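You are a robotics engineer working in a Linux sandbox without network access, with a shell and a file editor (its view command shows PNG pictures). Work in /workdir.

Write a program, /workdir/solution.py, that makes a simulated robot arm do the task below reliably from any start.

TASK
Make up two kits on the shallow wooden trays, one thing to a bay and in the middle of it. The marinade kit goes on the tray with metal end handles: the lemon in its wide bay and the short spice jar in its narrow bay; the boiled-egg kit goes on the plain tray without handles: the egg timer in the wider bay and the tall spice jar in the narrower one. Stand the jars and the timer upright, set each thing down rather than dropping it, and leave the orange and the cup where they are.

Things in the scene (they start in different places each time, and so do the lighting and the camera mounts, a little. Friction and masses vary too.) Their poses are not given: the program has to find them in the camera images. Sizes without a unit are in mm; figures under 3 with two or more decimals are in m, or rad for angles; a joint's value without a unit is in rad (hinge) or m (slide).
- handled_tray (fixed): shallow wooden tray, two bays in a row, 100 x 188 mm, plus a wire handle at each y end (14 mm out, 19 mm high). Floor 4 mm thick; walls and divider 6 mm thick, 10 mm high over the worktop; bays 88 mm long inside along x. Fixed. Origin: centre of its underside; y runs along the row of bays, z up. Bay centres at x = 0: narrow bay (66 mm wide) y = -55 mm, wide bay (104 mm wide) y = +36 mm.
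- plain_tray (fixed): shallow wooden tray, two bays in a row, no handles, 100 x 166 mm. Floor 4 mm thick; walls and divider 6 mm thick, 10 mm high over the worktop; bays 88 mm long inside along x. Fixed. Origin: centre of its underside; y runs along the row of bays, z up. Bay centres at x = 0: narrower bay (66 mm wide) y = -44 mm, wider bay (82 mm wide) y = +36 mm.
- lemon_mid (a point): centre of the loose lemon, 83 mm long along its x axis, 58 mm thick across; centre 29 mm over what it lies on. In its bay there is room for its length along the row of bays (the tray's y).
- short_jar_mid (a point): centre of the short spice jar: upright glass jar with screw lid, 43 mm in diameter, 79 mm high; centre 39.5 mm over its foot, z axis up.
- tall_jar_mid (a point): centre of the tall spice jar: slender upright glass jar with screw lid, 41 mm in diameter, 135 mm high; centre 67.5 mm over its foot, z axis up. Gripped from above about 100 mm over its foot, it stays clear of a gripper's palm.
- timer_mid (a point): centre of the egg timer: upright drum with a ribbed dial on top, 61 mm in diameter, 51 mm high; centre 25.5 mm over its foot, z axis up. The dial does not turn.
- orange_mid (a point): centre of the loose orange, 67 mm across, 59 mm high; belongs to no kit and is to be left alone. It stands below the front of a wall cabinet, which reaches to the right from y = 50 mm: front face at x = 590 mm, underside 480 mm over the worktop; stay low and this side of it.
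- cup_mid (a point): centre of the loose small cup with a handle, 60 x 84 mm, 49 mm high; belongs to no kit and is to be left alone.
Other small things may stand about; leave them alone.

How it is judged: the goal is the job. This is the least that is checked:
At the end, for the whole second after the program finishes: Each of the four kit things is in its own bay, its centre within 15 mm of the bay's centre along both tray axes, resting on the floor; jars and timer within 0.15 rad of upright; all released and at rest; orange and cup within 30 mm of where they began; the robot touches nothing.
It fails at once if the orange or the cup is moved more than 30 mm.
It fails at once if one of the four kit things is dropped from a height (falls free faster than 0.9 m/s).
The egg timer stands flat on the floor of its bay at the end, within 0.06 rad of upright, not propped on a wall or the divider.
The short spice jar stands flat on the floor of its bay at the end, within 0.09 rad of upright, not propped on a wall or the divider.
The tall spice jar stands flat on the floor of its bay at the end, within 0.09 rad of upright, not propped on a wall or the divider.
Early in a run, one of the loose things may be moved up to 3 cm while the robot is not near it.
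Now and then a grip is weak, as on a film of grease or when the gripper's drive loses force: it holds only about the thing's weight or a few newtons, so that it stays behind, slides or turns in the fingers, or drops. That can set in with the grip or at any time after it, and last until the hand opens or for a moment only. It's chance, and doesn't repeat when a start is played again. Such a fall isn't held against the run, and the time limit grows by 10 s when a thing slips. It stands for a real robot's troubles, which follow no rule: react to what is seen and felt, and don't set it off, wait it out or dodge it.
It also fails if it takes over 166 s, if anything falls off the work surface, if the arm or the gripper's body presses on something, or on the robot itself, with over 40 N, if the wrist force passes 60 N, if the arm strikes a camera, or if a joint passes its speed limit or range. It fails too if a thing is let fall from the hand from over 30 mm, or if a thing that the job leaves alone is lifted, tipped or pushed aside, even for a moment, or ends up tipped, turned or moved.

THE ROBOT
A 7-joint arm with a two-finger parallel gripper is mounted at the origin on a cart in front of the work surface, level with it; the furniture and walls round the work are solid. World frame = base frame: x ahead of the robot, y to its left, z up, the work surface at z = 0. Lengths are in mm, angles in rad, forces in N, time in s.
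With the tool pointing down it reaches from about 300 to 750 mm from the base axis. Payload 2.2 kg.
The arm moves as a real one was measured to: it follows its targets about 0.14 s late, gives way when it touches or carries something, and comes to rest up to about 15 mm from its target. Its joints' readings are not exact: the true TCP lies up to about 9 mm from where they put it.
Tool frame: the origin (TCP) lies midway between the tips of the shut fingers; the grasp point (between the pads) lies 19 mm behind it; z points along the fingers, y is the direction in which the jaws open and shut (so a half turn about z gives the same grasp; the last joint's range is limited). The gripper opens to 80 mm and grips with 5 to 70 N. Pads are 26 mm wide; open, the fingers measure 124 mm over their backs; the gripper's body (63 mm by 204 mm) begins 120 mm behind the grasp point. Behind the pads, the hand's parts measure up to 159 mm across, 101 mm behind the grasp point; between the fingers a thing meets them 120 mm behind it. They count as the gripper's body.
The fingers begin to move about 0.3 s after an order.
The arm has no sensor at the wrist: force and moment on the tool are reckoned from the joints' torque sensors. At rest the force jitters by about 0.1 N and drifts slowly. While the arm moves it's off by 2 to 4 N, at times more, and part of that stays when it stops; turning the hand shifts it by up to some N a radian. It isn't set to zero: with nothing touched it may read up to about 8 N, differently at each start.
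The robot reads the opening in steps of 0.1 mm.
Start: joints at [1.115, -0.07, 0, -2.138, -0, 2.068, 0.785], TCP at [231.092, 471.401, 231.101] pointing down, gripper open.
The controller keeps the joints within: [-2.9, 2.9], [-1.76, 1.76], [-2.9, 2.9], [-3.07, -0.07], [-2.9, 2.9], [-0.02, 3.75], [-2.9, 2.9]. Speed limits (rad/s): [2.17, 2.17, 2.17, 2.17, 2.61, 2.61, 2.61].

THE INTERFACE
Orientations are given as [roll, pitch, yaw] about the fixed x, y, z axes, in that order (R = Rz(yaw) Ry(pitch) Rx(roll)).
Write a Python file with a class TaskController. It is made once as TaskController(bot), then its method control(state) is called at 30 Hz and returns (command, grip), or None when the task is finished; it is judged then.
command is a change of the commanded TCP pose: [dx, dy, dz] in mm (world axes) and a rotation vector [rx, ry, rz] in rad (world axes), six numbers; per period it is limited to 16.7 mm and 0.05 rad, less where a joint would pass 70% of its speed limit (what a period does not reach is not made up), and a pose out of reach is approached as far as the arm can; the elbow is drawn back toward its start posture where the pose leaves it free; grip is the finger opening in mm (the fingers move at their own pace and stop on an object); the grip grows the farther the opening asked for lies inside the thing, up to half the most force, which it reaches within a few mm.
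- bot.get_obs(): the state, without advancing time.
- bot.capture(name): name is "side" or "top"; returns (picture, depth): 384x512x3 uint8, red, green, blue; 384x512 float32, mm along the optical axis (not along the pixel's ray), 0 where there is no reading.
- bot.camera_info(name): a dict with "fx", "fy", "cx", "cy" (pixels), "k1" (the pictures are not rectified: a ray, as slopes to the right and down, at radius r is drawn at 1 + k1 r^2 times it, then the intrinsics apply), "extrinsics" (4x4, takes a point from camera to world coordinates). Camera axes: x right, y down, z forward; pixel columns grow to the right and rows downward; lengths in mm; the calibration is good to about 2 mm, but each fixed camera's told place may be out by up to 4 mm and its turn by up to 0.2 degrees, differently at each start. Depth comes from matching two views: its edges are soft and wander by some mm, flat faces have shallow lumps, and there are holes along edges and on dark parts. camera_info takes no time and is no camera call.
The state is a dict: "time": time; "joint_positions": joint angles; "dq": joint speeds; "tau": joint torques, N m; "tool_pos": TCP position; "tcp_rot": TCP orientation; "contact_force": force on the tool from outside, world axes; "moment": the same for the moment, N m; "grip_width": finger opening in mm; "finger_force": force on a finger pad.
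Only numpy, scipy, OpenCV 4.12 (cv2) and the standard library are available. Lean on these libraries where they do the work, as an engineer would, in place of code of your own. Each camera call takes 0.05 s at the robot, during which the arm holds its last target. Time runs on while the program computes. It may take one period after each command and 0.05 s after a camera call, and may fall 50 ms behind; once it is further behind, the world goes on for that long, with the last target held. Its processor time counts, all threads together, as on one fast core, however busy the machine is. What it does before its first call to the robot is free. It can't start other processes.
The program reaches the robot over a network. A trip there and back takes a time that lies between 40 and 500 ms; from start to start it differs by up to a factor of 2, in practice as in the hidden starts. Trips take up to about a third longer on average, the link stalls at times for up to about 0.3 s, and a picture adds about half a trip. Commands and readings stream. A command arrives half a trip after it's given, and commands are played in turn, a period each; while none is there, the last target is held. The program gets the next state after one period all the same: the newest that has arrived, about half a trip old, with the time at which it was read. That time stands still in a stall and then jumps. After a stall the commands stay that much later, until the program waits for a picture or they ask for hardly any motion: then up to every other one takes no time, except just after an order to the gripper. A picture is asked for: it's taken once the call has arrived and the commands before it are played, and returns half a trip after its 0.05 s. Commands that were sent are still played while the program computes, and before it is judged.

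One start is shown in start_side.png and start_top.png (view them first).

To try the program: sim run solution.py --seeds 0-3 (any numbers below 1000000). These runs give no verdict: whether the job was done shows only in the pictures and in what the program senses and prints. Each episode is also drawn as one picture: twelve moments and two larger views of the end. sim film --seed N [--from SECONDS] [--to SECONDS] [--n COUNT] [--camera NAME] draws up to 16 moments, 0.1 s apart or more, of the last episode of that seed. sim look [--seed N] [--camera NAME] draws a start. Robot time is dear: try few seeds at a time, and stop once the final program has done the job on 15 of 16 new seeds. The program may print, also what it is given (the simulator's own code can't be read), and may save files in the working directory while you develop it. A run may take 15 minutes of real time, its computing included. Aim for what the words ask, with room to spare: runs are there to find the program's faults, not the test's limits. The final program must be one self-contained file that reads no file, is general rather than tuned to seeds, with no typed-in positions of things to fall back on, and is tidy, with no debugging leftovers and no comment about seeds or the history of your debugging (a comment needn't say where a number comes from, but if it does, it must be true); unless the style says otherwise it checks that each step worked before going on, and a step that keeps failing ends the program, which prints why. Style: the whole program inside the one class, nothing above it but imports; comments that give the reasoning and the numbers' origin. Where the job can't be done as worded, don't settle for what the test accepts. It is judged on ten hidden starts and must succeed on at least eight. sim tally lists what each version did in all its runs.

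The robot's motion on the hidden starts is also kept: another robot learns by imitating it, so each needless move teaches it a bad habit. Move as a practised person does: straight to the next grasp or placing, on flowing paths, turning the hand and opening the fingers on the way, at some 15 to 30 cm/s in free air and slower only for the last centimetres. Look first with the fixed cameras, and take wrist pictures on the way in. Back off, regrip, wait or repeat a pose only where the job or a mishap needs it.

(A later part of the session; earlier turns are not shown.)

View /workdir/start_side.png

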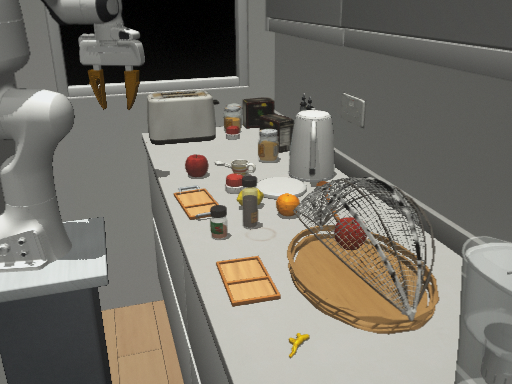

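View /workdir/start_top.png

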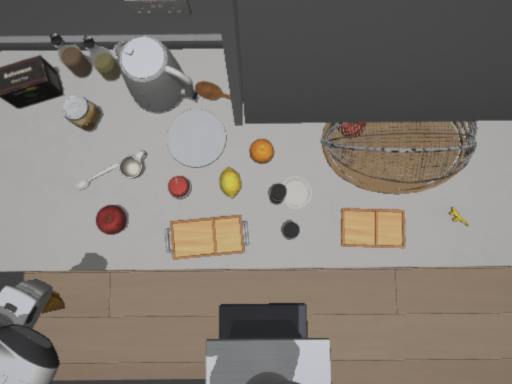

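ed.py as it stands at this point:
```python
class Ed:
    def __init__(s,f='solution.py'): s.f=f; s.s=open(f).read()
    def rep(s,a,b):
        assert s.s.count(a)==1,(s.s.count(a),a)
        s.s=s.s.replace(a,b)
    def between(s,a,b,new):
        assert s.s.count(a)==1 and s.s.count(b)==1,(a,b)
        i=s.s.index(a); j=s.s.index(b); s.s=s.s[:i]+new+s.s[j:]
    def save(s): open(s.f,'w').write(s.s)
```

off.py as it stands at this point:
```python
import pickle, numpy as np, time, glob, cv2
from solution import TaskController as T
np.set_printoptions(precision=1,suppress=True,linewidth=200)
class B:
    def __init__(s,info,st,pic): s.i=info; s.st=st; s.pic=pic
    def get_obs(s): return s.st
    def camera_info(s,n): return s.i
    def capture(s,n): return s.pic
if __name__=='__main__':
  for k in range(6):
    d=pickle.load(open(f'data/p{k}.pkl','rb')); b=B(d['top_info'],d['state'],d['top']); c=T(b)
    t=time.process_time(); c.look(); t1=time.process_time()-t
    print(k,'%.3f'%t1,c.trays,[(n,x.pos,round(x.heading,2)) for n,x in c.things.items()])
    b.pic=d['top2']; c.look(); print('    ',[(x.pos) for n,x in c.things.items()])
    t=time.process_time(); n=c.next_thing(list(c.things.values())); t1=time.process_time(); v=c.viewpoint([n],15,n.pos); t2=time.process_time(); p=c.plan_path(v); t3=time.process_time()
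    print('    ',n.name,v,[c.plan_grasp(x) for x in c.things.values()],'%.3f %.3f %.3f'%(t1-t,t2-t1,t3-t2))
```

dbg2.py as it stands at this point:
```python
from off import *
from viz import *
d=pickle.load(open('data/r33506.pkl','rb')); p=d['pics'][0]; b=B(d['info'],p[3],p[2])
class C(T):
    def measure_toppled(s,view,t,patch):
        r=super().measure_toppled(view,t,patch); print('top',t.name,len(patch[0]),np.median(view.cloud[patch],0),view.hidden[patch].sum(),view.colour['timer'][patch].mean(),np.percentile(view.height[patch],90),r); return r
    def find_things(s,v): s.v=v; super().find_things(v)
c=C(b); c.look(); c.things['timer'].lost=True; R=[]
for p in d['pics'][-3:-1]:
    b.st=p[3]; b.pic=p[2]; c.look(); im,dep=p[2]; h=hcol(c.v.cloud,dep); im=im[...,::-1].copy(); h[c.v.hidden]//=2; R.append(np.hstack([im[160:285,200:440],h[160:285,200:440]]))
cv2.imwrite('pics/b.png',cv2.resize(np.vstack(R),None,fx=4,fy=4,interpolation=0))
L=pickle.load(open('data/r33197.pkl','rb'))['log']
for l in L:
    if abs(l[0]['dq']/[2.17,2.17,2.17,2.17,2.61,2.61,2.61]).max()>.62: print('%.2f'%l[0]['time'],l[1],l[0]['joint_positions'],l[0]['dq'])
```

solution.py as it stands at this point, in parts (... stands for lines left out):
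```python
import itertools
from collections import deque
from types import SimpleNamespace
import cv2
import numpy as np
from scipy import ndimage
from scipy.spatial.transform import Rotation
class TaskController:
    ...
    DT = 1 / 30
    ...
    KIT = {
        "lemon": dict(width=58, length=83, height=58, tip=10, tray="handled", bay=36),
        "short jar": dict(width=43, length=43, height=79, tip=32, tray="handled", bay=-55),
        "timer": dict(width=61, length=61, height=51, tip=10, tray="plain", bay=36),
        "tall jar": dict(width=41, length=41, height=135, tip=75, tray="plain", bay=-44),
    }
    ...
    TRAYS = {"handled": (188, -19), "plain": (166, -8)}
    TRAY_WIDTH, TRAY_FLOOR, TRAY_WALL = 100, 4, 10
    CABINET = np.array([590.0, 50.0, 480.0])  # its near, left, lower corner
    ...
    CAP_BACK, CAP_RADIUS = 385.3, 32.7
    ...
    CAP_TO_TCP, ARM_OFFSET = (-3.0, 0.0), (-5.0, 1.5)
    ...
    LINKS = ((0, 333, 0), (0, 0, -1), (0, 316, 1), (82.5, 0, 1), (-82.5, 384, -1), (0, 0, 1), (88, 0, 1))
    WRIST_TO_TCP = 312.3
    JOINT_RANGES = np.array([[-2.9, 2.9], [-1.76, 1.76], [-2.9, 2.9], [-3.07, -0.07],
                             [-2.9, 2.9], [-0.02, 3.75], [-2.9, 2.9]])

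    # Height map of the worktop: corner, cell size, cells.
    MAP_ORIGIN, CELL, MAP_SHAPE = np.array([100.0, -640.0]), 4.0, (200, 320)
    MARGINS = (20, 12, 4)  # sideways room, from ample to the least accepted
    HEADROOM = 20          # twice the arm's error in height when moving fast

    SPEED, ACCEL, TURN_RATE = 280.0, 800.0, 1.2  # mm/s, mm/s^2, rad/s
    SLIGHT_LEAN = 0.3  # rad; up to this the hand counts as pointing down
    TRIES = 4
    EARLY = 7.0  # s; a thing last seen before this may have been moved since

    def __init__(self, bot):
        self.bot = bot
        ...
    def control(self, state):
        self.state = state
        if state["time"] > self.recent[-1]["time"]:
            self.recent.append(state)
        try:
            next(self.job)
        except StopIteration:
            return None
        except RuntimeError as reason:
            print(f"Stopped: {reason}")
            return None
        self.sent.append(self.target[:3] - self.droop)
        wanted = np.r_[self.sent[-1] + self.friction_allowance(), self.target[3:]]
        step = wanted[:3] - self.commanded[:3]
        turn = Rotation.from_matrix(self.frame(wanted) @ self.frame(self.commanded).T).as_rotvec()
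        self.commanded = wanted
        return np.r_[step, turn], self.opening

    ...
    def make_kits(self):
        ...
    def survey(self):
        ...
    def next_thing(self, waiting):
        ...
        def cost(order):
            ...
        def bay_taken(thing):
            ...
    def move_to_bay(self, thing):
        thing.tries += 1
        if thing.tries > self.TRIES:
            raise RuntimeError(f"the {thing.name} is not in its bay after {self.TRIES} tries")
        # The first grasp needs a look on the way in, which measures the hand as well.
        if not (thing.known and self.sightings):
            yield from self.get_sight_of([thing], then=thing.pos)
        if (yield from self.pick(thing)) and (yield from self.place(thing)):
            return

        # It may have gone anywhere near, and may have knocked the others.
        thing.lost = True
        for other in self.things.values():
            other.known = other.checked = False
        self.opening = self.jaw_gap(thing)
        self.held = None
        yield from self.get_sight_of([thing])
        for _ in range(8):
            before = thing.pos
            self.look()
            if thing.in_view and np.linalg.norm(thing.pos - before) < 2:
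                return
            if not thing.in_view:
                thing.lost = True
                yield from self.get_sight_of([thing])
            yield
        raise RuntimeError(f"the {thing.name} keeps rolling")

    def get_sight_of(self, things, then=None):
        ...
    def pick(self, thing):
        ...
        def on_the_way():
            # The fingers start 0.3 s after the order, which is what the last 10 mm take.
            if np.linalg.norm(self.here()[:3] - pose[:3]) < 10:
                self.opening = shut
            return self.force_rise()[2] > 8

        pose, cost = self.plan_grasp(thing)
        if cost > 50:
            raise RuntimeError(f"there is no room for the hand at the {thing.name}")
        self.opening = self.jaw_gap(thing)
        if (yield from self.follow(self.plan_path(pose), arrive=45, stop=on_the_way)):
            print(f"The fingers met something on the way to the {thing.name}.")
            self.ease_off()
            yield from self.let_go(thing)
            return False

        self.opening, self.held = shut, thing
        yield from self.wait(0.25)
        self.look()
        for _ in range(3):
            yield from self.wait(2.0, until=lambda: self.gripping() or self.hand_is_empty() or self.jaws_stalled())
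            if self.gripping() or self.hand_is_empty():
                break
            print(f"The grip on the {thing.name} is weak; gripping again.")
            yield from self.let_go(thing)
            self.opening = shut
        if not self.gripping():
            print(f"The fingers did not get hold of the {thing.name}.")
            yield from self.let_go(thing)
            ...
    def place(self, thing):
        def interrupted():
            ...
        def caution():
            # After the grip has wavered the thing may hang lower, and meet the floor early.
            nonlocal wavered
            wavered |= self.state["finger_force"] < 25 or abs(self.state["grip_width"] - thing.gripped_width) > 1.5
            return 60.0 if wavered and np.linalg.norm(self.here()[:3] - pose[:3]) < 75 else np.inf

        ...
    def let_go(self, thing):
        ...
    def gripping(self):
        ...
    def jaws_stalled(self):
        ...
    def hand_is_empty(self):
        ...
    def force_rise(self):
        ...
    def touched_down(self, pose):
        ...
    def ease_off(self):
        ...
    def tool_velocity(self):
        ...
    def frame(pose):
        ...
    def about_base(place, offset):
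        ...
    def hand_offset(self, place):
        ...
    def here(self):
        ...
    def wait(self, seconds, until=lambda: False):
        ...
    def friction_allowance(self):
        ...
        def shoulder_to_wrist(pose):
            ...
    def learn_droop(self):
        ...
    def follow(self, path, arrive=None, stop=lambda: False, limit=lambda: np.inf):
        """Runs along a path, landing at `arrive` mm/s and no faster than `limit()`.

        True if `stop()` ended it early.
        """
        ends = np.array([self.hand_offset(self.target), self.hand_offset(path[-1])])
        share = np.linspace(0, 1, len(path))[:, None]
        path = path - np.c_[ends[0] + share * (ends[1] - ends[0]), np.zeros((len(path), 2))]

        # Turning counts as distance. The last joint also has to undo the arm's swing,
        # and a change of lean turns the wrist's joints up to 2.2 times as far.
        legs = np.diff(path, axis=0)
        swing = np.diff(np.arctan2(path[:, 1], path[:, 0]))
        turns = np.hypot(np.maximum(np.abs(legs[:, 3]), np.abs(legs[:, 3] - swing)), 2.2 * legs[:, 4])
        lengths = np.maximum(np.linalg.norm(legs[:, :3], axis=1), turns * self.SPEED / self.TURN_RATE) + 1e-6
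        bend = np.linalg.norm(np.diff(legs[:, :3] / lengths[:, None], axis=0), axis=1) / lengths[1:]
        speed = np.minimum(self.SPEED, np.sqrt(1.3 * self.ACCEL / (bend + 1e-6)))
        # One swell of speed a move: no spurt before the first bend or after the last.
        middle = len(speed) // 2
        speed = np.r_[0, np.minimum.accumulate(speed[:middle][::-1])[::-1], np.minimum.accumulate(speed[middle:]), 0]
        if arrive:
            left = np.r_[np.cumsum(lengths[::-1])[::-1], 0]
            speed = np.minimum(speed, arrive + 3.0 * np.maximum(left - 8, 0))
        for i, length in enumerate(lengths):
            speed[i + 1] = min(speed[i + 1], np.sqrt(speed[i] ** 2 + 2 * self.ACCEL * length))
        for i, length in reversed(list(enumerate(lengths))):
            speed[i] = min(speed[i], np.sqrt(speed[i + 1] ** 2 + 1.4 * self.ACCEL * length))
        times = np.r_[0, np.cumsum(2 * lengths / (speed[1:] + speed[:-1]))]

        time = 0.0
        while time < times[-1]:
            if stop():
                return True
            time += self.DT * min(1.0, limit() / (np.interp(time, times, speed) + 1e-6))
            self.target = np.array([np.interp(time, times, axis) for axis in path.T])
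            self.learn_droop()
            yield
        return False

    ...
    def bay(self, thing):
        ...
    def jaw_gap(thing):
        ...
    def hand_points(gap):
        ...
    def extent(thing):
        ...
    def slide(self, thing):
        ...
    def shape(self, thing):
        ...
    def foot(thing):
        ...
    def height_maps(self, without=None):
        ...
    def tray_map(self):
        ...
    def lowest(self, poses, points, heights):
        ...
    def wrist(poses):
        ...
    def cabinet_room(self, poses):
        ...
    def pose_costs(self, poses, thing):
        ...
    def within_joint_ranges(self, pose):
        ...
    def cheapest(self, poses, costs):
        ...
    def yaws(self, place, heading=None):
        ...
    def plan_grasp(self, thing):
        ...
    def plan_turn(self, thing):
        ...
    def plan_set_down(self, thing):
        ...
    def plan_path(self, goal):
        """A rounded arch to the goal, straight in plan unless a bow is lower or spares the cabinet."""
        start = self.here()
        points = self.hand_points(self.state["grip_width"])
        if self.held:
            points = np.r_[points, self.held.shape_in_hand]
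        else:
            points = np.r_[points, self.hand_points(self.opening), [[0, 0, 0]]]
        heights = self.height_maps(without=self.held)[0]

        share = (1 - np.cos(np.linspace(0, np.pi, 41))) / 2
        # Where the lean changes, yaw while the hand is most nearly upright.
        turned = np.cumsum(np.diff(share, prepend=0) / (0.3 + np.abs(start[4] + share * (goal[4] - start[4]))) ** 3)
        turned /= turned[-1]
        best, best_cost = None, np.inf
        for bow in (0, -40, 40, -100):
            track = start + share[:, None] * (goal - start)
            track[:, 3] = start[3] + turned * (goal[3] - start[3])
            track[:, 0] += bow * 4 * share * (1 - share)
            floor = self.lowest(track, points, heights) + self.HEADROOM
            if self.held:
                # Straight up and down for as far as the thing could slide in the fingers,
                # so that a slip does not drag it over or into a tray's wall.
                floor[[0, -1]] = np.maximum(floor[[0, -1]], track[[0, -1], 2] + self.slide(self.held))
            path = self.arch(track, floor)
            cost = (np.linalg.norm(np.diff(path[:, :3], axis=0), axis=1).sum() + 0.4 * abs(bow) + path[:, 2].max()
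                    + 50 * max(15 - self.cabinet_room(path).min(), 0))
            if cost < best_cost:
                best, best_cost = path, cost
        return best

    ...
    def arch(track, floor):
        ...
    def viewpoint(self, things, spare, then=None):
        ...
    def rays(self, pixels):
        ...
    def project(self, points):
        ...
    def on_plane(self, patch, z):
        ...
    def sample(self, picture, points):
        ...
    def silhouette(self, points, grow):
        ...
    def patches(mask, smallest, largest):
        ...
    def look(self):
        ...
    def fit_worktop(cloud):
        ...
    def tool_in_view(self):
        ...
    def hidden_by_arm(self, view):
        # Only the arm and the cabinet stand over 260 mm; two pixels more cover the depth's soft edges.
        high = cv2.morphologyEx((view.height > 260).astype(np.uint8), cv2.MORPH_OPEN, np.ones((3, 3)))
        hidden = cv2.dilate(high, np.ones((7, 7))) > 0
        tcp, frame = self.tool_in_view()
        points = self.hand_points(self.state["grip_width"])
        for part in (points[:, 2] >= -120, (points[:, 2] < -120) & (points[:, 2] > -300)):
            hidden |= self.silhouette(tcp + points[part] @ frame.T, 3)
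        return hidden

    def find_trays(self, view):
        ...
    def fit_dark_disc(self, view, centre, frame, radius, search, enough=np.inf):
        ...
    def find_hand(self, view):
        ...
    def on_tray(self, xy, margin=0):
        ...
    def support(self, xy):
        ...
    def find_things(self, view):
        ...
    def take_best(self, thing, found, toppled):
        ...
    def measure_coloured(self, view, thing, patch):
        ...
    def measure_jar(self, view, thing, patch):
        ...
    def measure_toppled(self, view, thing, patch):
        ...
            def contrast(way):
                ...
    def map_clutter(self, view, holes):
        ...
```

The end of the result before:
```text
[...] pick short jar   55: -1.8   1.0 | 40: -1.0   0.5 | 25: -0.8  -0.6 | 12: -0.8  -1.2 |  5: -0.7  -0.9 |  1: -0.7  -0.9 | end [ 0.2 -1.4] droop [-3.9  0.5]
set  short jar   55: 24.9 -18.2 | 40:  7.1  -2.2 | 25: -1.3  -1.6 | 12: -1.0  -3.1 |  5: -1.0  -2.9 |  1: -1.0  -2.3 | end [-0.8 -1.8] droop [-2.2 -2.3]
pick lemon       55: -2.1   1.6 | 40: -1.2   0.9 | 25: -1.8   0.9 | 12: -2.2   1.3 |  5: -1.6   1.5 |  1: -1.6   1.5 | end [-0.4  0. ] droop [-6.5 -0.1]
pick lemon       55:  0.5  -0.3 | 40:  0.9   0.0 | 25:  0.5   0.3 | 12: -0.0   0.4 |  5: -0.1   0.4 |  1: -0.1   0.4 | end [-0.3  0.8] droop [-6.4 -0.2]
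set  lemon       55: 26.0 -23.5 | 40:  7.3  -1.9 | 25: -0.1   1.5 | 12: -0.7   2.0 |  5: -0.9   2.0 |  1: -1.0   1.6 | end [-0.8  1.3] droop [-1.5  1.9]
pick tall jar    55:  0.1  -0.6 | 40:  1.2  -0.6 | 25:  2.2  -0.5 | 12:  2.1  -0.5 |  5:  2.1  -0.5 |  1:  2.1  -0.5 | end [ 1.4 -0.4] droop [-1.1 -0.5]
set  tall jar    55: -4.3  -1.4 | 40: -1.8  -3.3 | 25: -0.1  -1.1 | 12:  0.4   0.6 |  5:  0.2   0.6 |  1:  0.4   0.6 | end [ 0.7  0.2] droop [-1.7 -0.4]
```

```bash
cd /workdir; python3 - <<'E'
from ed import Ed
e=Ed()
e.between('        step = wanted[:3]','        return np.r_[step, turn]','''        # What a period does not reach is lost, so stay well within its limit and send the rest later.
        step = wanted[:3] - self.commanded[:3]
        step *= 11 / max(11, np.linalg.norm(step))
        turn = Rotation.from_matrix(self.frame(wanted) @ self.frame(self.commanded).T).as_rotvec()
        self.commanded = np.r_[self.commanded[:3] + step, wanted[3:]]
''')
e.rep("= 280.0, 800.0, 1.2","= 265.0, 800.0, 1.2")
e.rep('''                self.opening = shut
            return self.force_rise()[2] > 8
''','''                self.opening = shut
            elif np.linalg.norm(self.target[:3] - start) > 40:  # clear of the last thing set down
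                self.opening = self.jaw_gap(thing)
            return self.force_rise()[2] > 8
''')
e.rep('''        self.opening = self.jaw_gap(thing)
        if (yield from self.follow(self.plan_path(pose), arrive=45''','''        start = self.target[:3].copy()
        if (yield from self.follow(self.plan_path(pose), arrive=45''')
e.rep('''        points = self.hand_points(self.state["grip_width"])
        if self.held:
            points = np.r_[points, self.held.shape_in_hand]
        else:
            points = np.r_[points, self.hand_points(self.opening), [[0, 0, 0]]]
''','''        if self.held:
            points = np.r_[self.hand_points(self.state["grip_width"]), self.held.shape_in_hand]
        else:
            points = np.r_[self.hand_points(80), self.hand_points(30)]
''')
e.rep('''            return 60.0 if wavered and np.linalg.norm(self.here()[:3] - pose[:3]) < 75 else np.inf
''','''            to_go = np.linalg.norm(self.here()[:3] - pose[:3])
            return 55 + 4 * max(to_go - self.slide(thing), 0) if wavered else np.inf
''')
e.rep('''        turns = np.hypot(np.maximum(np.abs(legs[:, 3]), np.abs(legs[:, 3] - swing)), 2.2 * legs[:, 4])
''','''        yawing = np.maximum(np.abs(legs[:, 3]), np.abs(legs[:, 3] - swing))
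        turns = np.hypot(yawing * np.minimum(1 + 2 * np.abs(path[1:, 4]), 1.7), 2.2 * legs[:, 4])
''')
e.rep("# and a change of lean turns the wrist's joints up to 2.2 times as far.","# and with the hand leaning the wrist's joints turn about twice as far as it does.")
e.rep("for _ in range(8):\n            before","for _ in range(25):\n            before")
e.save()
E
cat solution.py; awk 'length>120' solution.py
```

```text
import itertools
from collections import deque
from types import SimpleNamespace

import cv2
import numpy as np
from scipy import ndimage
from scipy.spatial.transform import Rotation


class TaskController:
    """Makes up the marinade kit and the boiled-egg kit.

    The job is a generator that yields once per control period. A pose is
    [x, y, z, yaw, pitch]: the tool points down, is pitched about its jaw axis
    and then yawed. Plans are made in the top camera's idea of the world; the
    same camera measures how far the arm's readings are from that.
    """

    DT = 1 / 30

    # Sizes are the task's. `tip` is the fingertips' height over the thing's
    # foot in a grasp. It puts the grasp point, 19 mm higher, on the lemon's
    # equator and above the jars' centres, so that they hang upright; the timer
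    # is held by its drum, with the tips still above a tray's walls.
    KIT = {
        "lemon": dict(width=58, length=83, height=58, tip=10, tray="handled", bay=36),
        "short jar": dict(width=43, length=43, height=79, tip=32, tray="handled", bay=-55),
        "timer": dict(width=61, length=61, height=51, tip=10, tray="plain", bay=36),
        "tall jar": dict(width=41, length=41, height=135, tip=75, tray="plain", bay=-44),
    }
    # Length, and the divider's place along it (from the task's bay sizes).
    TRAYS = {"handled": (188, -19), "plain": (166, -8)}
    TRAY_WIDTH, TRAY_FLOOR, TRAY_WALL = 100, 4, 10
    CABINET = np.array([590.0, 50.0, 480.0])  # its near, left, lower corner

    # The dark round cap on the wrist lies on the tool axis; its distance
    # behind the TCP and its radius were measured in top pictures.
    CAP_BACK, CAP_RADIUS = 385.3, 32.7
    # Measured from where things ended up, in mm outward from the base and to the
    # left: the TCP's offset from the line below the cap, and the part of its
    # offset from the arm's reading that swings round with the arm.
    CAP_TO_TCP, ARM_OFFSET = (-3.0, 0.0), (-5.0, 1.5)

    # The arm's links (a, d, quarter turns of twist), which reproduce its TCP readings, and the task's joint ranges.
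    LINKS = ((0, 333, 0), (0, 0, -1), (0, 316, 1), (82.5, 0, 1), (-82.5, 384, -1), (0, 0, 1), (88, 0, 1))
    WRIST_TO_TCP = 312.3
    JOINT_RANGES = np.array([[-2.9, 2.9], [-1.76, 1.76], [-2.9, 2.9], [-3.07, -0.07],
                             [-2.9, 2.9], [-0.02, 3.75], [-2.9, 2.9]])

    # Height map of the worktop: corner, cell size, cells.
    MAP_ORIGIN, CELL, MAP_SHAPE = np.array([100.0, -640.0]), 4.0, (200, 320)
    MARGINS = (20, 12, 4)  # sideways room, from ample to the least accepted
    HEADROOM = 20          # twice the arm's error in height when moving fast

    SPEED, ACCEL, TURN_RATE = 265.0, 800.0, 1.2  # mm/s, mm/s^2, rad/s
    SLIGHT_LEAN = 0.3  # rad; up to this the hand counts as pointing down
    TRIES = 4
    EARLY = 7.0  # s; a thing last seen before this may have been moved since

    def __init__(self, bot):
        self.bot = bot
        self.camera = bot.camera_info("top")
        self.eye = np.array(self.camera["extrinsics"])[:3, 3]
        pixels = np.stack(np.meshgrid(np.arange(512.0), np.arange(384.0)), -1)
        self.pixel_rays = self.rays(pixels).astype(np.float32)

        # `pos` is on the surface under a thing's middle; `heading` is the lemon's
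        # long axis, or the way a toppled thing's top points.
        self.things = {name: SimpleNamespace(name=name, pos=None, heading=0.0, toppled=False, lost=False,
                                             in_view=False, known=False, placed=False, checked=False,
                                             seen_at=0.0, tries=0, **sizes)
                       for name, sizes in self.KIT.items()}
        self.trays = {}
        self.table = None                                   # worktop's apparent height per pixel
        self.clutter = np.zeros((384, 512, 3), np.float32)  # all but arm and kit, per pixel
        self.first_heights = None                           # the same at the start
        self.sightings = []                                 # (place, hand offset there beyond ARM_OFFSET)
        self.held = None

        self.state = bot.get_obs()
        self.target = np.r_[self.state["tool_pos"], self.state["tcp_rot"][2], 0.0]
        self.commanded = self.target.copy()
        self.last_target = self.target.copy()
        self.stretching = self.sinking = self.shortfall = 0.0
        self.droop = np.zeros(3)  # where the arm is found to go sideways, less where it is sent
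        self.sent = deque([self.target[:3].copy()] * 24, maxlen=24)
        self.recent = deque([self.state], maxlen=30)
        self.opening = 80.0
        self.job = self.make_kits()

    def control(self, state):
        self.state = state
        if state["time"] > self.recent[-1]["time"]:
            self.recent.append(state)
        try:
            next(self.job)
        except StopIteration:
            return None
        except RuntimeError as reason:
            print(f"Stopped: {reason}")
            return None
        self.sent.append(self.target[:3] - self.droop)
        wanted = np.r_[self.sent[-1] + self.friction_allowance(), self.target[3:]]
        # What a period does not reach is lost, so stay well within its limit and send the rest later.
        step = wanted[:3] - self.commanded[:3]
        step *= 11 / max(11, np.linalg.norm(step))
        turn = Rotation.from_matrix(self.frame(wanted) @ self.frame(self.commanded).T).as_rotvec()
        self.commanded = np.r_[self.commanded[:3] + step, wanted[3:]]
        return np.r_[step, turn], self.opening

    # ------------------------------------------------------------------ the job

    def make_kits(self):
        yield from self.survey()
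        while True:
            waiting = [t for t in self.things.values() if not t.placed]
            unchecked = [t for t in self.things.values() if not t.checked]
            if waiting:
                yield from self.move_to_bay(self.next_thing(waiting))
            elif unchecked:
                yield from self.get_sight_of(unchecked)
            else:
                print("Both kits are made up.")
                return

    def survey(self):
        """Finds everything from the start pose, where the arm hides none of it."""
        for _ in range(4):
            self.look()
            missing = ([f"{name} tray" for name in self.TRAYS if name not in self.trays]
                       or [t.name for t in self.things.values() if t.pos is None])
            if not missing:
                return
            yield
        raise RuntimeError(f"the {' and the '.join(missing)} cannot be found")

    def next_thing(self, waiting):
        """The first of the shortest and lowest round, preferring one that is easy to take now."""
        def cost(order):
            places = {t.name: t.pos for t in self.things.values()}
            hand, total = self.here()[:3], bother[order[0].name]
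            for thing in order:
                start, end = places.pop(thing.name), self.bay(thing)
                leg, hurdle = (end - start)[:2], 0
                for name, place in places.items():
                    away = (place - start)[:2]
                    away = away - leg * np.clip(away @ leg / (leg @ leg + 1), 0, 1)
                    if np.hypot(*away) < 65:
                        hurdle = max(hurdle, self.things[name].height)
                total += np.linalg.norm((start - hand)[:2]) + np.hypot(*leg) + 2 * hurdle
                hand = places[thing.name] = end
            return total

        def bay_taken(thing):
            return any(np.linalg.norm(t.pos - self.bay(thing)) < (self.extent(t)[0] + thing.length) / 2
                       for t in waiting if t is not thing)

        bother = {t.name: 200 * self.plan_grasp(t)[1] + 300 * (not t.known) + 1e4 * bay_taken(t)
                  for t in waiting}
        return min(itertools.permutations(waiting), key=cost)[0]

    def move_to_bay(self, thing):
        thing.tries += 1
        if thing.tries > self.TRIES:
            raise RuntimeError(f"the {thing.name} is not in its bay after {self.TRIES} tries")
        # The first grasp needs a look on the way in, which measures the hand as well.
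        if not (thing.known and self.sightings):
            yield from self.get_sight_of([thing], then=thing.pos)
        if (yield from self.pick(thing)) and (yield from self.place(thing)):
            return

        # It may have gone anywhere near, and may have knocked the others.
        thing.lost = True
        for other in self.things.values():
            other.known = other.checked = False
        self.opening = self.jaw_gap(thing)
        self.held = None
        yield from self.get_sight_of([thing])
        for _ in range(25):
            before = thing.pos
            self.look()
            if thing.in_view and np.linalg.norm(thing.pos - before) < 2:
                return
            if not thing.in_view:
                thing.lost = True
                yield from self.get_sight_of([thing])
            yield
        raise RuntimeError(f"the {thing.name} keeps rolling")

    def get_sight_of(self, things, then=None):
        """Goes where the arm leaves the things in view and looks; farther off if that fails."""
        for spare in (70, 180, 400) if any(t.lost for t in things) else (25, 70, 180, 400):
            yield from self.follow(self.plan_path(self.viewpoint(things, spare, then)))
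            yield from self.wait(0.2)  # the arm's lag, so that the picture shows it at rest
            self.look()
            for thing in things:
                thing.lost = not thing.in_view
            if all(t.in_view for t in things) and self.sightings:
                return
        missing = [t.name for t in things if not t.in_view] or ["wrist"]
        raise RuntimeError(f"the {' and the '.join(missing)} cannot be found in a state to be gripped")

    def pick(self, thing):
        # Far inside the thing: that gives the full grip, and a loss shows plainly in the opening.
        shut = 0.4 * thing.width

        def on_the_way():
            # The fingers start 0.3 s after the order, which is what the last 10 mm take.
            if np.linalg.norm(self.here()[:3] - pose[:3]) < 10:
                self.opening = shut
            elif np.linalg.norm(self.target[:3] - start) > 40:  # clear of the last thing set down
                self.opening = self.jaw_gap(thing)
            return self.force_rise()[2] > 8

        pose, cost = self.plan_grasp(thing)
        if cost > 50:
            raise RuntimeError(f"there is no room for the hand at the {thing.name}")
        start = self.target[:3].copy()
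        if (yield from self.follow(self.plan_path(pose), arrive=45, stop=on_the_way)):
            print(f"The fingers met something on the way to the {thing.name}.")
            self.ease_off()
            yield from self.let_go(thing)
            return False

        self.opening, self.held = shut, thing
        yield from self.wait(0.25)
        self.look()
        for _ in range(3):
            yield from self.wait(2.0, until=lambda: self.gripping() or self.hand_is_empty() or self.jaws_stalled())
            if self.gripping() or self.hand_is_empty():
                break
            print(f"The grip on the {thing.name} is weak; gripping again.")
            yield from self.let_go(thing)
            self.opening = shut
        if not self.gripping():
            print(f"The fingers did not get hold of the {thing.name}.")
            yield from self.let_go(thing)
            return False

        # The jaws centre the thing between them; along the pads it stays where it was.
        tcp = self.tool_in_view()[0]
        thing.grasp, thing.gripped_width = pose, self.state["grip_width"]
        thing.foot_in_hand = (self.foot(thing) - tcp) @ self.frame(pose) * [1, 0, 1]
        thing.shape_in_hand = (self.shape(thing) - tcp) @ self.frame(pose)
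        return True

    def place(self, thing):
        def interrupted():
            return self.hand_is_empty() or self.touched_down(pose)

        def caution():
            # After the grip has wavered the thing may hang lower, and meet the floor early.
            nonlocal wavered
            wavered |= self.state["finger_force"] < 25 or abs(self.state["grip_width"] - thing.gripped_width) > 1.5
            to_go = np.linalg.norm(self.here()[:3] - pose[:3])
            return 55 + 4 * max(to_go - self.slide(thing), 0) if wavered else np.inf

        wavered = False
        only_turning = thing.toppled and abs(thing.grasp[4]) < self.SLIGHT_LEAN
        pose = self.plan_turn(thing) if only_turning else self.plan_set_down(thing)
        # The floor's height is known to about 3 mm, so aim that far below it.
        path = self.plan_path(pose - [0, 0, 3, 0, 0])
        ended = yield from self.follow(path, arrive=30, stop=interrupted, limit=caution)
        # Feel on for the floor, slowly, as the force is known about 0.4 s late.
        for _ in range(45):
            if ended:
                break
            self.target[2] -= 12 * self.DT
            self.learn_droop()
            yield
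            ended = interrupted()
        if self.hand_is_empty():
            print(f"The {thing.name} slipped out of the fingers.")
            last_held = next((s for s in reversed(self.recent) if s["finger_force"] > 2), self.recent[0])
            thing.pos = np.r_[last_held["tool_pos"][:2], 0]
            return False
        if not ended:
            raise RuntimeError(f"nothing can be felt under the {thing.name}")

        self.ease_off()
        thing.heading += pose[3] - thing.grasp[3]
        if only_turning:
            thing.pos = np.r_[pose[:2], 0]
            yield from self.let_go(thing)
            return False
        thing.pos, thing.toppled = self.bay(thing), False
        thing.placed, thing.checked = True, False
        # The fingers are slow to start, which leaves time for a picture.
        self.opening = self.jaw_gap(thing)
        yield from self.wait(0.15)
        self.look()
        self.held = None
        yield from self.let_go(thing)
        return True

    def let_go(self, thing):
        self.opening = self.jaw_gap(thing)
        yield from self.wait(0.5 if self.held else 0)  # an order to shut may still be on its way
        if not (yield from self.wait(2.5, until=lambda: self.state["grip_width"] > thing.width + 6)):
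            raise RuntimeError("the gripper does not open")

    # ------------------------------------------------------------------ feeling

    def gripping(self):
        """The full grip is 35 N, under which the soft fingers read up to 7 mm narrow."""
        return self.state["finger_force"] > 25 and not self.hand_is_empty()

    def jaws_stalled(self):
        widths = [s["grip_width"] for s in self.recent][-5:]
        return len(widths) == 5 and np.ptp(widths) < 0.3 and widths[-1] < self.held.width + 4

    def hand_is_empty(self):
        return self.state["grip_width"] < 0.5 * self.held.width
< truncated lines 315-736 >
...ls = self.project(points)
        return ndimage.map_coordinates(picture, [pixels[..., 1], pixels[..., 0]], order=1)

    def silhouette(self, points, grow):
        mask = np.zeros((384, 512), np.uint8)
        hull = cv2.convexHull(np.round(self.project(points)).astype(np.int32))
        cv2.fillConvexPoly(mask, hull, 1)
        cv2.polylines(mask, [hull], True, 1, 2 * grow + 1)
        return mask > 0

    @staticmethod
    def patches(mask, smallest, largest):
        """Pixel indices of the mask's connected patches in a range of areas."""
        _, labels = cv2.connectedComponents(mask.astype(np.uint8), connectivity=4)
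        found = ndimage.value_indices(labels, ignore_value=0).values()
        return [patch for patch in found if smallest <= len(patch[0]) <= largest]

    def look(self):
        picture, depth = self.bot.capture("top")
        self.state = self.bot.get_obs()
        # Some tenths of a second have passed, with the target held and no readings.
        self.sent.extend([self.sent[-1]] * 8)
        self.recent = deque([self.state], maxlen=30)

        # Small holes take the depth of their far rim. Large ones come out at the camera, and count as hidden.
        holes = depth == 0
        depth = np.where(holes, cv2.dilate(depth, np.ones((3, 3))), depth)
        depth = np.where(depth == 0, cv2.dilate(depth, np.ones((7, 7))), depth)
        cloud = self.eye.astype(np.float32) + self.pixel_rays * cv2.medianBlur(depth, 3)[..., None]
        if self.table is None:
            self.table = self.fit_worktop(cloud)
        cloud[..., 2] -= self.table
        hsv = cv2.cvtColor(picture, cv2.COLOR_RGB2HSV)
        view = SimpleNamespace(cloud=cloud, height=cloud[..., 2], grey=picture.mean(2, dtype=np.float32),
                               hue=hsv[..., 0], saturation=hsv[..., 1], value=hsv[..., 2])
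        view.hidden = self.hidden_by_arm(view)
        view.worktop = (cloud[..., 0] > 280) & (np.hypot(cloud[..., 0], cloud[..., 1]) < 780) & (view.height > -15)

        if len(self.trays) < len(self.TRAYS):
            self.find_trays(view)
            if len(self.trays) < len(self.TRAYS):
                return
        self.find_hand(view)
        self.find_things(view)
        self.map_clutter(view, holes)

    @staticmethod
    def fit_worktop(cloud):
        """The camera's own errors make the worktop look a few mm high or low, and tilted."""
        points = cloud[::3, ::3].reshape(-1, 3)
        points = points[(points[:, 0] > 330) & (np.abs(points[:, 2]) < 15)]
        terms, near = np.c_[points[:, :2], np.ones(len(points))], slice(None)
        for _ in range(3):
            plane = np.linalg.lstsq(terms[near], points[near, 2], rcond=None)[0]
            near = np.abs(terms @ plane - points[:, 2]) < 6
        return (cloud[..., :2] @ plane[:2] + plane[2]).astype(np.float32)

    def tool_in_view(self):
        tcp = self.state["tool_pos"]
        return tcp + self.hand_offset(tcp), Rotation.from_euler("xyz", self.state["tcp_rot"]).as_matrix()

    def hidden_by_arm(self, view):
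        # Only the arm and the cabinet stand over 260 mm; two pixels more cover the depth's soft edges.
        high = cv2.morphologyEx((view.height > 260).astype(np.uint8), cv2.MORPH_OPEN, np.ones((3, 3)))
        hidden = cv2.dilate(high, np.ones((7, 7))) > 0
        tcp, frame = self.tool_in_view()
        points = self.hand_points(self.state["grip_width"])
        for part in (points[:, 2] >= -120, (points[:, 2] < -120) & (points[:, 2] > -300)):
            hidden |= self.silhouette(tcp + points[part] @ frame.T, 3)
        return hidden

    def find_trays(self, view):
        wood = (view.worktop & (view.hue > 5) & (view.hue < 34) & (view.saturation > 70) & (view.height < 22))
        wood = cv2.morphologyEx(wood.astype(np.uint8), cv2.MORPH_CLOSE, np.ones((3, 3)))
        # A pixel is 2.7 mm on the worktop, so the trays cover about 2300 and 2600.
        for patch in self.patches(cv2.morphologyEx(wood, cv2.MORPH_OPEN, np.ones((5, 5))), 1600, 3400):
            centre, sides, degrees = cv2.minAreaRect(self.on_plane(patch, self.TRAY_WALL / 2).astype(np.float32))
            name = min(self.TRAYS, key=lambda n: abs(self.TRAYS[n][0] - max(sides)))
            length, divider = self.TRAYS[name]
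            if abs(max(sides) - length) > 10 or abs(min(sides) - self.TRAY_WIDTH) > 10:
                continue
            # The divider, darker than the floor, tells which end is which.
            yaw = np.radians(degrees) + (np.pi / 2 if sides[0] > sides[1] else 0)
            line = np.array([[x, divider, self.TRAY_WALL] for x in range(-35, 36, 5)], float)
            yaw = min((yaw, yaw + np.pi), key=lambda a: self.sample(
                view.grey, Rotation.from_euler("z", a).apply(line) + np.r_[centre, 0]).mean())
            self.trays[name] = np.array(centre), yaw

    def fit_dark_disc(self, view, centre, frame, radius, search, enough=np.inf):
        """Centres a dark disc of known size on its edge; also gives the share of the edge found.

        Along each spoke the edge is the first rise of `enough` grey levels a mm, or else the steepest.
        """
        angles = np.linspace(0, 2 * np.pi, 48, endpoint=False)
        spokes = np.c_[np.cos(angles), np.sin(angles)]
        terms = np.c_[spokes, np.ones(48)]
        for reach in (search, search / 2, 4):
            radii = np.arange(radius - reach, radius + reach, 0.5)
            profiles = self.sample(view.grey, centre + radii[:, None, None] * (spokes @ frame[:, :2].T))
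            rise = np.gradient(ndimage.gaussian_filter1d(profiles, 1.5, axis=0), 0.5, axis=0)
            peaks = rise == ndimage.maximum_filter1d(rise, 3, axis=0)
            edge = radii[(np.minimum(rise, enough) * peaks).argmax(0)] - radius
            fit = np.zeros(3)
            for scale in (reach, reach / 2, 1.5, 1.0, 1.0):
                weights = 1 / np.sqrt(1 + ((edge - terms @ fit) / scale) ** 2)
                fit = np.linalg.lstsq(terms * weights[:, None], edge * weights, rcond=None)[0]
            centre = centre + frame[:, :2] @ fit[:2]
        return centre, np.mean(np.abs(edge - spokes @ fit[:2]) < 2)

    def find_hand(self, view):
        """Measures the hand's offset at the wrist cap, if the arm is at rest and in the picture."""
        tcp, frame = self.tool_in_view()
        expected = tcp - self.about_base(tcp, self.CAP_TO_TCP) - self.CAP_BACK * frame[:, 2]
        u, v = self.project(expected)
        if np.abs(self.state["dq"]).max() > 0.08 or not (30 < u < 482 and 30 < v < 354) or frame[2, 2] > -0.95:
            return
        cap, found = self.fit_dark_disc(view, expected, frame, self.CAP_RADIUS, 14)
        face = view.cloud[self.silhouette(cap + 16 * np.r_[frame.T[:2], -frame.T[:2]], 0)]
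        cap += frame[:, 2] * np.median((face - cap) @ frame[:, 2])
        seen = cap + self.CAP_BACK * frame[:, 2] + self.about_base(tcp, self.CAP_TO_TCP)
        offset = seen - self.state["tool_pos"] - self.about_base(tcp, self.ARM_OFFSET)
        # The task allows 9 mm for the arm and as much again for the camera.
        if found > 0.6 and np.linalg.norm(offset) < 20:
            self.sightings.append((self.state["tool_pos"].copy(), offset))

    def on_tray(self, xy, margin=0):
        inside = False
        for name, (centre, yaw) in self.trays.items():
            local = (xy - centre) @ Rotation.from_euler("z", yaw).as_matrix()[:2, :2]
            inside |= np.all(np.abs(local) < np.array([self.TRAY_WIDTH, self.TRAYS[name][0]]) / 2 + margin, axis=-1)
        return inside

    def support(self, xy):
        """The height of what a thing stands on there: a tray's floor or the worktop."""
        return self.TRAY_FLOOR * self.on_tray(xy)

    def find_things(self, view):
        raised = view.worktop & (view.height > 15) & (view.height < 160)
        strong = view.saturation > 100
        # The lemon's hue is 23 to 31 and the orange's 14 to 22; the lids are black.
        view.colour = {"lemon": strong & (view.hue > 19) & (view.hue < 38),
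                       "timer": strong & ((view.hue < 8) | (view.hue > 172))}
        black = raised & (view.value < 90) & (view.saturation < 60)
        for thing in self.things.values():
            if thing is self.held:
                found = []
            elif thing.name in view.colour:
                found = [self.measure_coloured(view, thing, patch)
                         for patch in self.patches(raised & view.colour[thing.name], 180, 650)]
            else:
                found = [self.measure_jar(view, thing, patch)
                         for patch in self.patches(black & (np.abs(view.height - thing.height) < 14), 80, 320)]
            self.take_best(thing, found, toppled=False)

        # One that is not seen standing may have toppled: it is then something new on the worktop.
        for thing in self.things.values():
            if (thing.lost or thing.toppled) and not (thing.in_view or thing is self.held or thing.name == "lemon"):
                new = raised & (view.height - self.first_heights > 18) & (view.height > thing.width / 2)
                for other in self.things.values():
                    if other.in_view:
                        new &= ~self.silhouette(self.shape(other), 1)
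                found = [self.measure_toppled(view, thing, patch) for patch in self.patches(new, 200, 1300)]
                self.take_best(thing, found, toppled=True)

    def take_best(self, thing, found, toppled):
        found = [f for f in found if f is not None]
        thing.in_view = bool(found)
        if not found:
            thing.known &= thing.seen_at > self.EARLY
            return
        _, thing.pos, thing.heading = min(found, key=lambda f: f[0])
        thing.toppled = toppled
        thing.known, thing.lost, thing.seen_at = True, False, self.state["time"]
        # Within 9 mm of the middle even the timer, the tightest fit, clears the walls.
        off = Rotation.from_euler("z", -self.trays[thing.tray][1]).apply(thing.pos - self.bay(thing))
        thing.placed = thing.checked = np.abs(off[:2]).max() < (9 if thing.name == "timer" else 11) and not toppled

    def measure_coloured(self, view, thing, patch):
        """(misfit, place, heading) if the patch is the whole lemon or the timer's dial."""
        if view.hidden[patch].any():
            return None
        lemon = thing.name == "lemon"
        base = self.support(np.median(view.cloud[patch][:, :2], axis=0))
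        # The outline is the lemon's equator, or the red dial, 54 mm across, halfway up its side.
        points = self.on_plane(patch, base + (29 if lemon else 39))
        spread, axes = np.linalg.eigh(np.cov(points.T))
        sizes = np.r_[4 * np.sqrt(spread), np.percentile(view.height[patch], 85) - base]
        misfit = np.abs(sizes - ([58, 76, 56] if lemon else [54, 55, 50])).max()
        if misfit > 10 or (lemon and np.median(view.hue[patch]) < 21):
            return None
        return misfit, np.r_[points.mean(0), base], np.arctan2(axes[1, 1], axes[0, 1]) if lemon else 0.0

    def measure_jar(self, view, thing, patch):
        """(misfit, place, heading) if the patch is a whole lid at this jar's height."""
        if view.hidden[patch].any():
            return None
        top = self.support(np.median(view.cloud[patch][:, :2], axis=0)) + thing.height
        centre = np.r_[self.on_plane(patch, top).mean(0), top]
        # On one side the lid borders on the jar's own dim glass, a weak edge.
        centre, found = self.fit_dark_disc(view, centre, np.eye(3), 20, 8, enough=3)
        # A lid is level, which the tall jar's dark flank at the short jar's height is not.
        middle = self.silhouette(centre + 11 * np.r_[np.eye(3)[:2], -np.eye(3)[:2]], 0)
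        misfit = np.percentile(np.abs(view.height[middle] - top), 70)
        return (misfit, centre - [0, 0, thing.height], 0.0) if misfit < 12 and found > 0.35 else None

    def measure_toppled(self, view, thing, patch):
        """(misfit, place, heading of its top) if the patch is the whole thing on its side."""
        if view.hidden[patch].any():
            return None
        # It may lie across a tray's walls, so its height says what it rests on.
        top = np.percentile(view.height[patch], 90)
        base = np.clip(top - thing.width, 0, 20) * self.on_tray(view.cloud[patch][:, :2]).any()
        level = base + thing.width / 2
        points = self.on_plane(patch, level)
        centre = points.mean(0)
        if thing.name == "timer":
            red = view.colour["timer"][patch]
            if not 0.2 < red.mean() < 0.75:
                return None
            axis = points[red].mean(0) - points[~red].mean(0)
            axis /= np.linalg.norm(axis)
        else:
            # The black lid is followed by a pale band of empty glass; the foot is not.
            def contrast(way):
                along = thing.height / 2 - np.array([[6, 9, 12], [22, 25, 28]])
                lid, glass = self.sample(view.grey, np.r_[centre, level + 15] + along[..., None] * np.r_[way, 0])
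                return glass.mean() - 2 * lid.mean()

            axis = np.linalg.eigh(np.cov(points.T))[1][:, 1]
            axis = max((axis, -axis), key=contrast)
        # A rectangle's side is sqrt(12) times its points' spread.
        sides = np.sqrt(12) * np.std(points @ np.c_[axis, [-axis[1], axis[0]]], axis=0)
        misfit = np.abs(np.r_[sides, top - base] - [thing.height, thing.width, thing.width]).max()
        return (misfit, np.r_[centre, base], np.arctan2(axis[1], axis[0])) if misfit < 16 else None

    def map_clutter(self, view, holes):
        """Updates the height map where the picture shows neither the arm nor a kit thing."""
        fresh = ~view.hidden & ~holes
        for thing in self.things.values():
            if thing.pos is not None:
                covered = self.silhouette(self.shape(thing), 3)
                fresh &= ~covered
                if thing.in_view:
                    self.clutter[..., 2][covered] = 0
        cv2.copyTo(view.cloud, fresh.astype(np.uint8), self.clutter)
        if self.first_heights is None:
            # Tall things are grown farther, as a wire cover shows differently in every picture.
            heights = np.maximum(self.clutter[..., 2], 0)
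            self.first_heights = np.maximum(cv2.dilate(heights, np.ones((3, 3))),
                                            cv2.dilate(heights * (heights > 90), np.ones((21, 21))))
        # Below 14 mm there are only the trays' walls, which no grasp reaches down to, and noise.
        points = self.clutter[np.nonzero((self.clutter[..., 2] > 14) & (self.clutter[..., 2] < 300))]
        cells = np.round((points[:, :2] - self.MAP_ORIGIN) / self.CELL).astype(int)
        inside = np.all((cells >= 0) & (cells < self.MAP_SHAPE), axis=1)
        self.clutter_map = np.zeros(self.MAP_SHAPE, np.float32)
        np.maximum.at(self.clutter_map, tuple(cells[inside].T), points[inside, 2])
```

```bash
cd /workdir; cat > dbg2.py <<'E'
from off import *
import ndimg
E
cat > dbg2.py <<'E'
from off import *
from scipy import ndimage as ni
from scipy.spatial.transform import Rotation as R
class C(T):
    def find_things(s,v): s.v=v; super().find_things(v)
    def measure_coloured(s,v,t,p):
        r=super().measure_coloured(v,t,p)
        if r: s.mf.setdefault(t.name,[]).append(r[0])
        return r
    def measure_jar(s,v,t,p):
        r=super().measure_jar(v,t,p)
        if r: s.mf.setdefault(t.name,[]).append(r[0]); s.mf.setdefault('V',[]).append(np.median(v.value[p]))
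        return r
for f in sorted(glob.glob('data/r*')+glob.glob('old/r*')):
    d=pickle.load(open(f,'rb')); p=d['pics'][0]; b=B(d['info'],p[3],p[2]); c=C(b); c.mf={}; c.look(); m0=cv2.dilate(c.clutter_map,np.ones((7,7)))
    cen,yaw=c.trays['plain']; g=lambda P:[int(np.median(c.sample(ch,R.from_euler('z',yaw).apply(P)+np.r_[cen,0]))) for ch in (c.v.hue,c.v.saturation,c.v.value)]
    print(f,'floor',g([[x,36,4] for x in range(-30,30,5)]),'wall',g([[x,80,10] for x in range(-30,30,5)]),'div',g([[x,-8,10] for x in range(-30,30,5)]),'table',g([[x,-110,0] for x in range(-30,30,5)]),end=' ')
    o=[]
    for k,p in enumerate(d['pics'][1:]):
        b.st=p[3]; b.pic=p[2]; c.held=c.things.get(p[4])
        if c.held and p[3]['grip_width']>0 and c.on_tray(p[3]['tool_pos'][:2]): c.held.pos=c.bay(c.held)
        c.look(); e=(c.clutter_map-m0)[55:118]; n=(e>20).sum()
        if n: i=np.unravel_index(e.argmax(),e.shape); o.append((k+1,int(n),int(e.max()),int(100+4*(i[0]+55)),int(-640+4*i[1])))
    print({k:round(float(max(v)),1) for k,v in c.mf.items()}); print('    ',o)
E
python3 dbg2.py
```

```text
data/r33197.pkl floor [27, 81, 201] wall [15, 129, 167] div [15, 129, 171] table [17, 27, 199] {'lemon': 5.2, 'short jar': 1.7, 'V': 63.0, 'timer': 2.8, 'tall jar': 3.7}
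     [(1, 1, 54, 540, -368), (2, 3, 62, 540, -368), (3, 80, 68, 536, -368), (4, 92, 68, 536, -368), (5, 90, 68, 536, -368), (6, 381, 68, 536, -368), (7, 386, 68, 536, -368), (8, 378, 68, 536, -368), (9, 400, 68, 536, -368), (10, 415, 68, 536, -368), (11, 415, 68, 536, -368), (12, 418, 68, 536, -368), (13, 113, 68, 536, -368), (14, 112, 68, 536, -368), (15, 218, 68, 536, -368), (16, 235, 68, 536, -368), (17, 245, 53, 472, -32), (18, 99, 53, 472, -32), (19, 29, 55, 540, -368)]
data/r33506.pkl floor [15, 107, 204] wall [13, 130, 144] div [13, 131, 144] table [16, 6, 167] {'lemon': 4.5, 'short jar': 1.7, 'V': 55.0, 'timer': 2.2, 'tall jar': 1.7}
     [(1, 32, 74, 544, -432), (2, 52, 73, 544, -432), (3, 59, 77, 544, -432), (4, 57, 69, 544, -304), (5, 58, 73, 544, -432), (6, 58, 69, 544, -436), (7, 65, 72, 544, -432)]
data/r34551.pkl floor [16, 107, 202] wall [13, 124, 164] div [13, 128, 166] table [14, 13, 172] {'lemon': 5.3, 'short jar': 3.2, 'V': 78.0, 'timer': 6.0, 'tall jar': 2.8}
     [(1, 4, 52, 552, -436), (2, 3, 49, 552, -432), (3, 12, 47, 552, -436), (4, 14, 47, 552, -436), (5, 32, 70, 536, -344), (6, 37, 70, 536, -344), (7, 35, 70, 536, -344), (8, 38, 65, 544, -368), (9, 38, 65, 544, -368), (10, 37, 65, 544, -368), (11, 35, 65, 544, -368), (12, 33, 69, 536, -348), (13, 36, 65, 544, -368), (14, 35, 65, 544, -368), (15, 38, 65, 544, -368), (16, 38, 69, 536, -344)]
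old/r32939.pkl floor [18, 97, 206] wall [13, 114, 147] div [14, 131, 152] table [16, 8, 186] {'lemon': 4.9, 'short jar': 3.1, 'V': 59.0, 'timer': 1.9, 'tall jar': 2.3}
     [(1, 4, 51, 552, -340), (2, 8, 51, 552, -340), (3, 39, 80, 536, 256), (4, 10, 51, 552, -340), (5, 13, 51, 552, -340), (6, 11, 68, 548, -320), (7, 13, 51, 552, -340), (8, 21, 79, 548, -312), (9, 23, 79, 548, -312), (10, 21, 51, 552, -316), (11, 21, 51, 552, -316), (12, 27, 72, 548, -320), (13, 29, 72, 548, -320), (14, 29, 72, 548, -320), (15, 35, 70, 552, -328), (16, 211, 67, 548, -316), (17, 224, 67, 548, -332), (18, 217, 66, 552, -332), (19, 221, 68, 548, -320), (20, 212, 68, 548, -320), (21, 212, 69, 548, -316), (22, 38, 71, 548, -320), (23, 36, 70, 548, -316)]
old/r33197.pkl floor [27, 81, 201] wall [15, 129, 166] div [15, 129, 171] table [17, 27, 199] {'lemon': 5.6, 'short jar': 2.0, 'V': 63.0, 'timer': 1.9, 'tall jar': 2.1}
     [(1, 5, 58, 552, -416), (2, 13, 66, 544, -412), (3, 115, 69, 548, -412), (4, 109, 65, 548, -416), (5, 109, 76, 544, -416), (6, 111, 76, 544, -416), (7, 113, 76, 544, -416), (8, 468, 76, 544, -416), (9, 483, 76, 544, -416), (10, 472, 75, 548, -412), (11, 476, 75, 548, -412)]
old/r33305.pkl floor [25, 82, 196] wall [13, 114, 156] div [14, 132, 157] table [17, 17, 195] {'lemon': 4.4, 'short jar': 5.4, 'V': 62.0, 'timer': 2.1, 'tall jar': 2.4}
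     [(6, 2, 42, 544, -332), (7, 1, 42, 544, -332), (8, 1, 42, 544, -332), (9, 3, 42, 544, -332), (10, 1, 42, 544, -332)]
old/r34171.pkl floor [23, 74, 176] wall [14, 105, 150] div [14, 110, 147] table [10, 3, 168] {'lemon': 6.6, 'short jar': 1.9, 'V': 74.0, 'timer': 5.6, 'tall jar': 2.0}
     [(2, 5, 39, 552, -444), (3, 6, 39, 552, -444), (4, 5, 39, 552, -444), (5, 6, 48, 548, -300), (6, 8, 48, 548, -300), (7, 8, 48, 548, -300), (8, 7, 43, 552, -436), (9, 7, 43, 552, -436), (10, 7, 43, 552, -436)]
old/r34200.pkl floor [16, 108, 210] wall [14, 133, 153] div [14, 134, 158] table [17, 10, 185] {'lemon': 4.0, 'short jar': 1.9, 'V': 59.0, 'timer': 3.3, 'tall jar': 3.4}
     [(1, 7, 44, 548, -380), (2, 6, 52, 544, -380), (3, 6, 52, 544, -380), (4, 6, 52, 544, -380), (5, 2, 52, 544, -380), (6, 2, 52, 544, -380), (7, 2, 52, 544, -380), (8, 2, 52, 544, -380), (9, 2, 52, 544, -380), (10, 9, 59, 544, -376), (11, 9, 59, 544, -376)]
old/r35523.pkl floor [15, 103, 183] wall [13, 127, 155] div [13, 128, 152] table [22, 6, 166] {'lemon': 4.0, 'short jar': 4.0, 'V': 58.0, 'timer': 3.2, 'tall jar': 2.5}
     [(1, 1, 67, 540, -336), (2, 4, 67, 540, -336), (3, 11, 67, 540, -336), (4, 11, 67, 540, -336), (5, 13, 67, 540, -336), (6, 13, 67, 540, -336), (7, 17, 67, 540, -336), (8, 14, 67, 540, -336), (9, 15, 67, 540, -336), (10, 19, 45, 552, -428), (11, 19, 45, 548, -428), (12, 24, 45, 548, -428)]
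old/r35748.pkl floor [16, 99, 214] wall [13, 106, 134] div [14, 122, 141] table [6, 3, 165] {'lemon': 5.6, 'short jar': 1.9, 'V': 58.0, 'timer': 3.1, 'tall jar': 2.5}
     [(2, 9, 41, 376, -88), (3, 8, 35, 556, -292), (4, 8, 35, 556, -292), (5, 7, 35, 556, -292), (6, 9, 35, 556, -292), (7, 9, 35, 556, -292), (8, 9, 35, 556, -292), (9, 10, 35, 556, -292), (10, 7, 35, 556, -292)]
old/r35926.pkl floor [20, 90, 200] wall [14, 128, 168] div [14, 128, 173] table [19, 7, 196] {'lemon': 3.7, 'short jar': 2.4, 'V': 64.0, 'timer': 2.5, 'tall jar': 1.6}
     [(1, 7, 54, 536, -400), (2, 13, 62, 540, -400), (3, 17, 63, 540, -400), (4, 21, 64, 540, -400), (5, 21, 56, 536, -400), (6, 26, 56, 536, -400), (7, 26, 56, 536, -400), (8, 39, 63, 540, -400), (9, 40, 63, 540, -400), (10, 44, 64, 540, -400)]
old/r35930.pkl floor [18, 100, 185] wall [13, 114, 128] div [14, 129, 132] table [16, 4, 165] {'lemon': 4.6, 'short jar': 1.2, 'V': 54.0, 'timer': 2.7, 'tall jar': 2.1}
     [(2, 14, 76, 544, -392), (3, 228, 76, 548, -392), (4, 224, 76, 548, -392), (5, 227, 81, 544, -392), (6, 235, 76, 544, -392), (7, 237, 76, 544, -388), (8, 231, 76, 548, -392), (9, 237, 68, 548, -392), (10, 238, 68, 548, -392), (11, 237, 63, 548, -392), (12, 241, 66, 544, -392), (13, 222, 66, 544, -392), (14, 241, 81, 544, -392), (15, 230, 74, 548, -392), (16, 224, 73, 548, -392), (17, 246, 73, 548, -392), (18, 241, 74, 548, -392)]
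```

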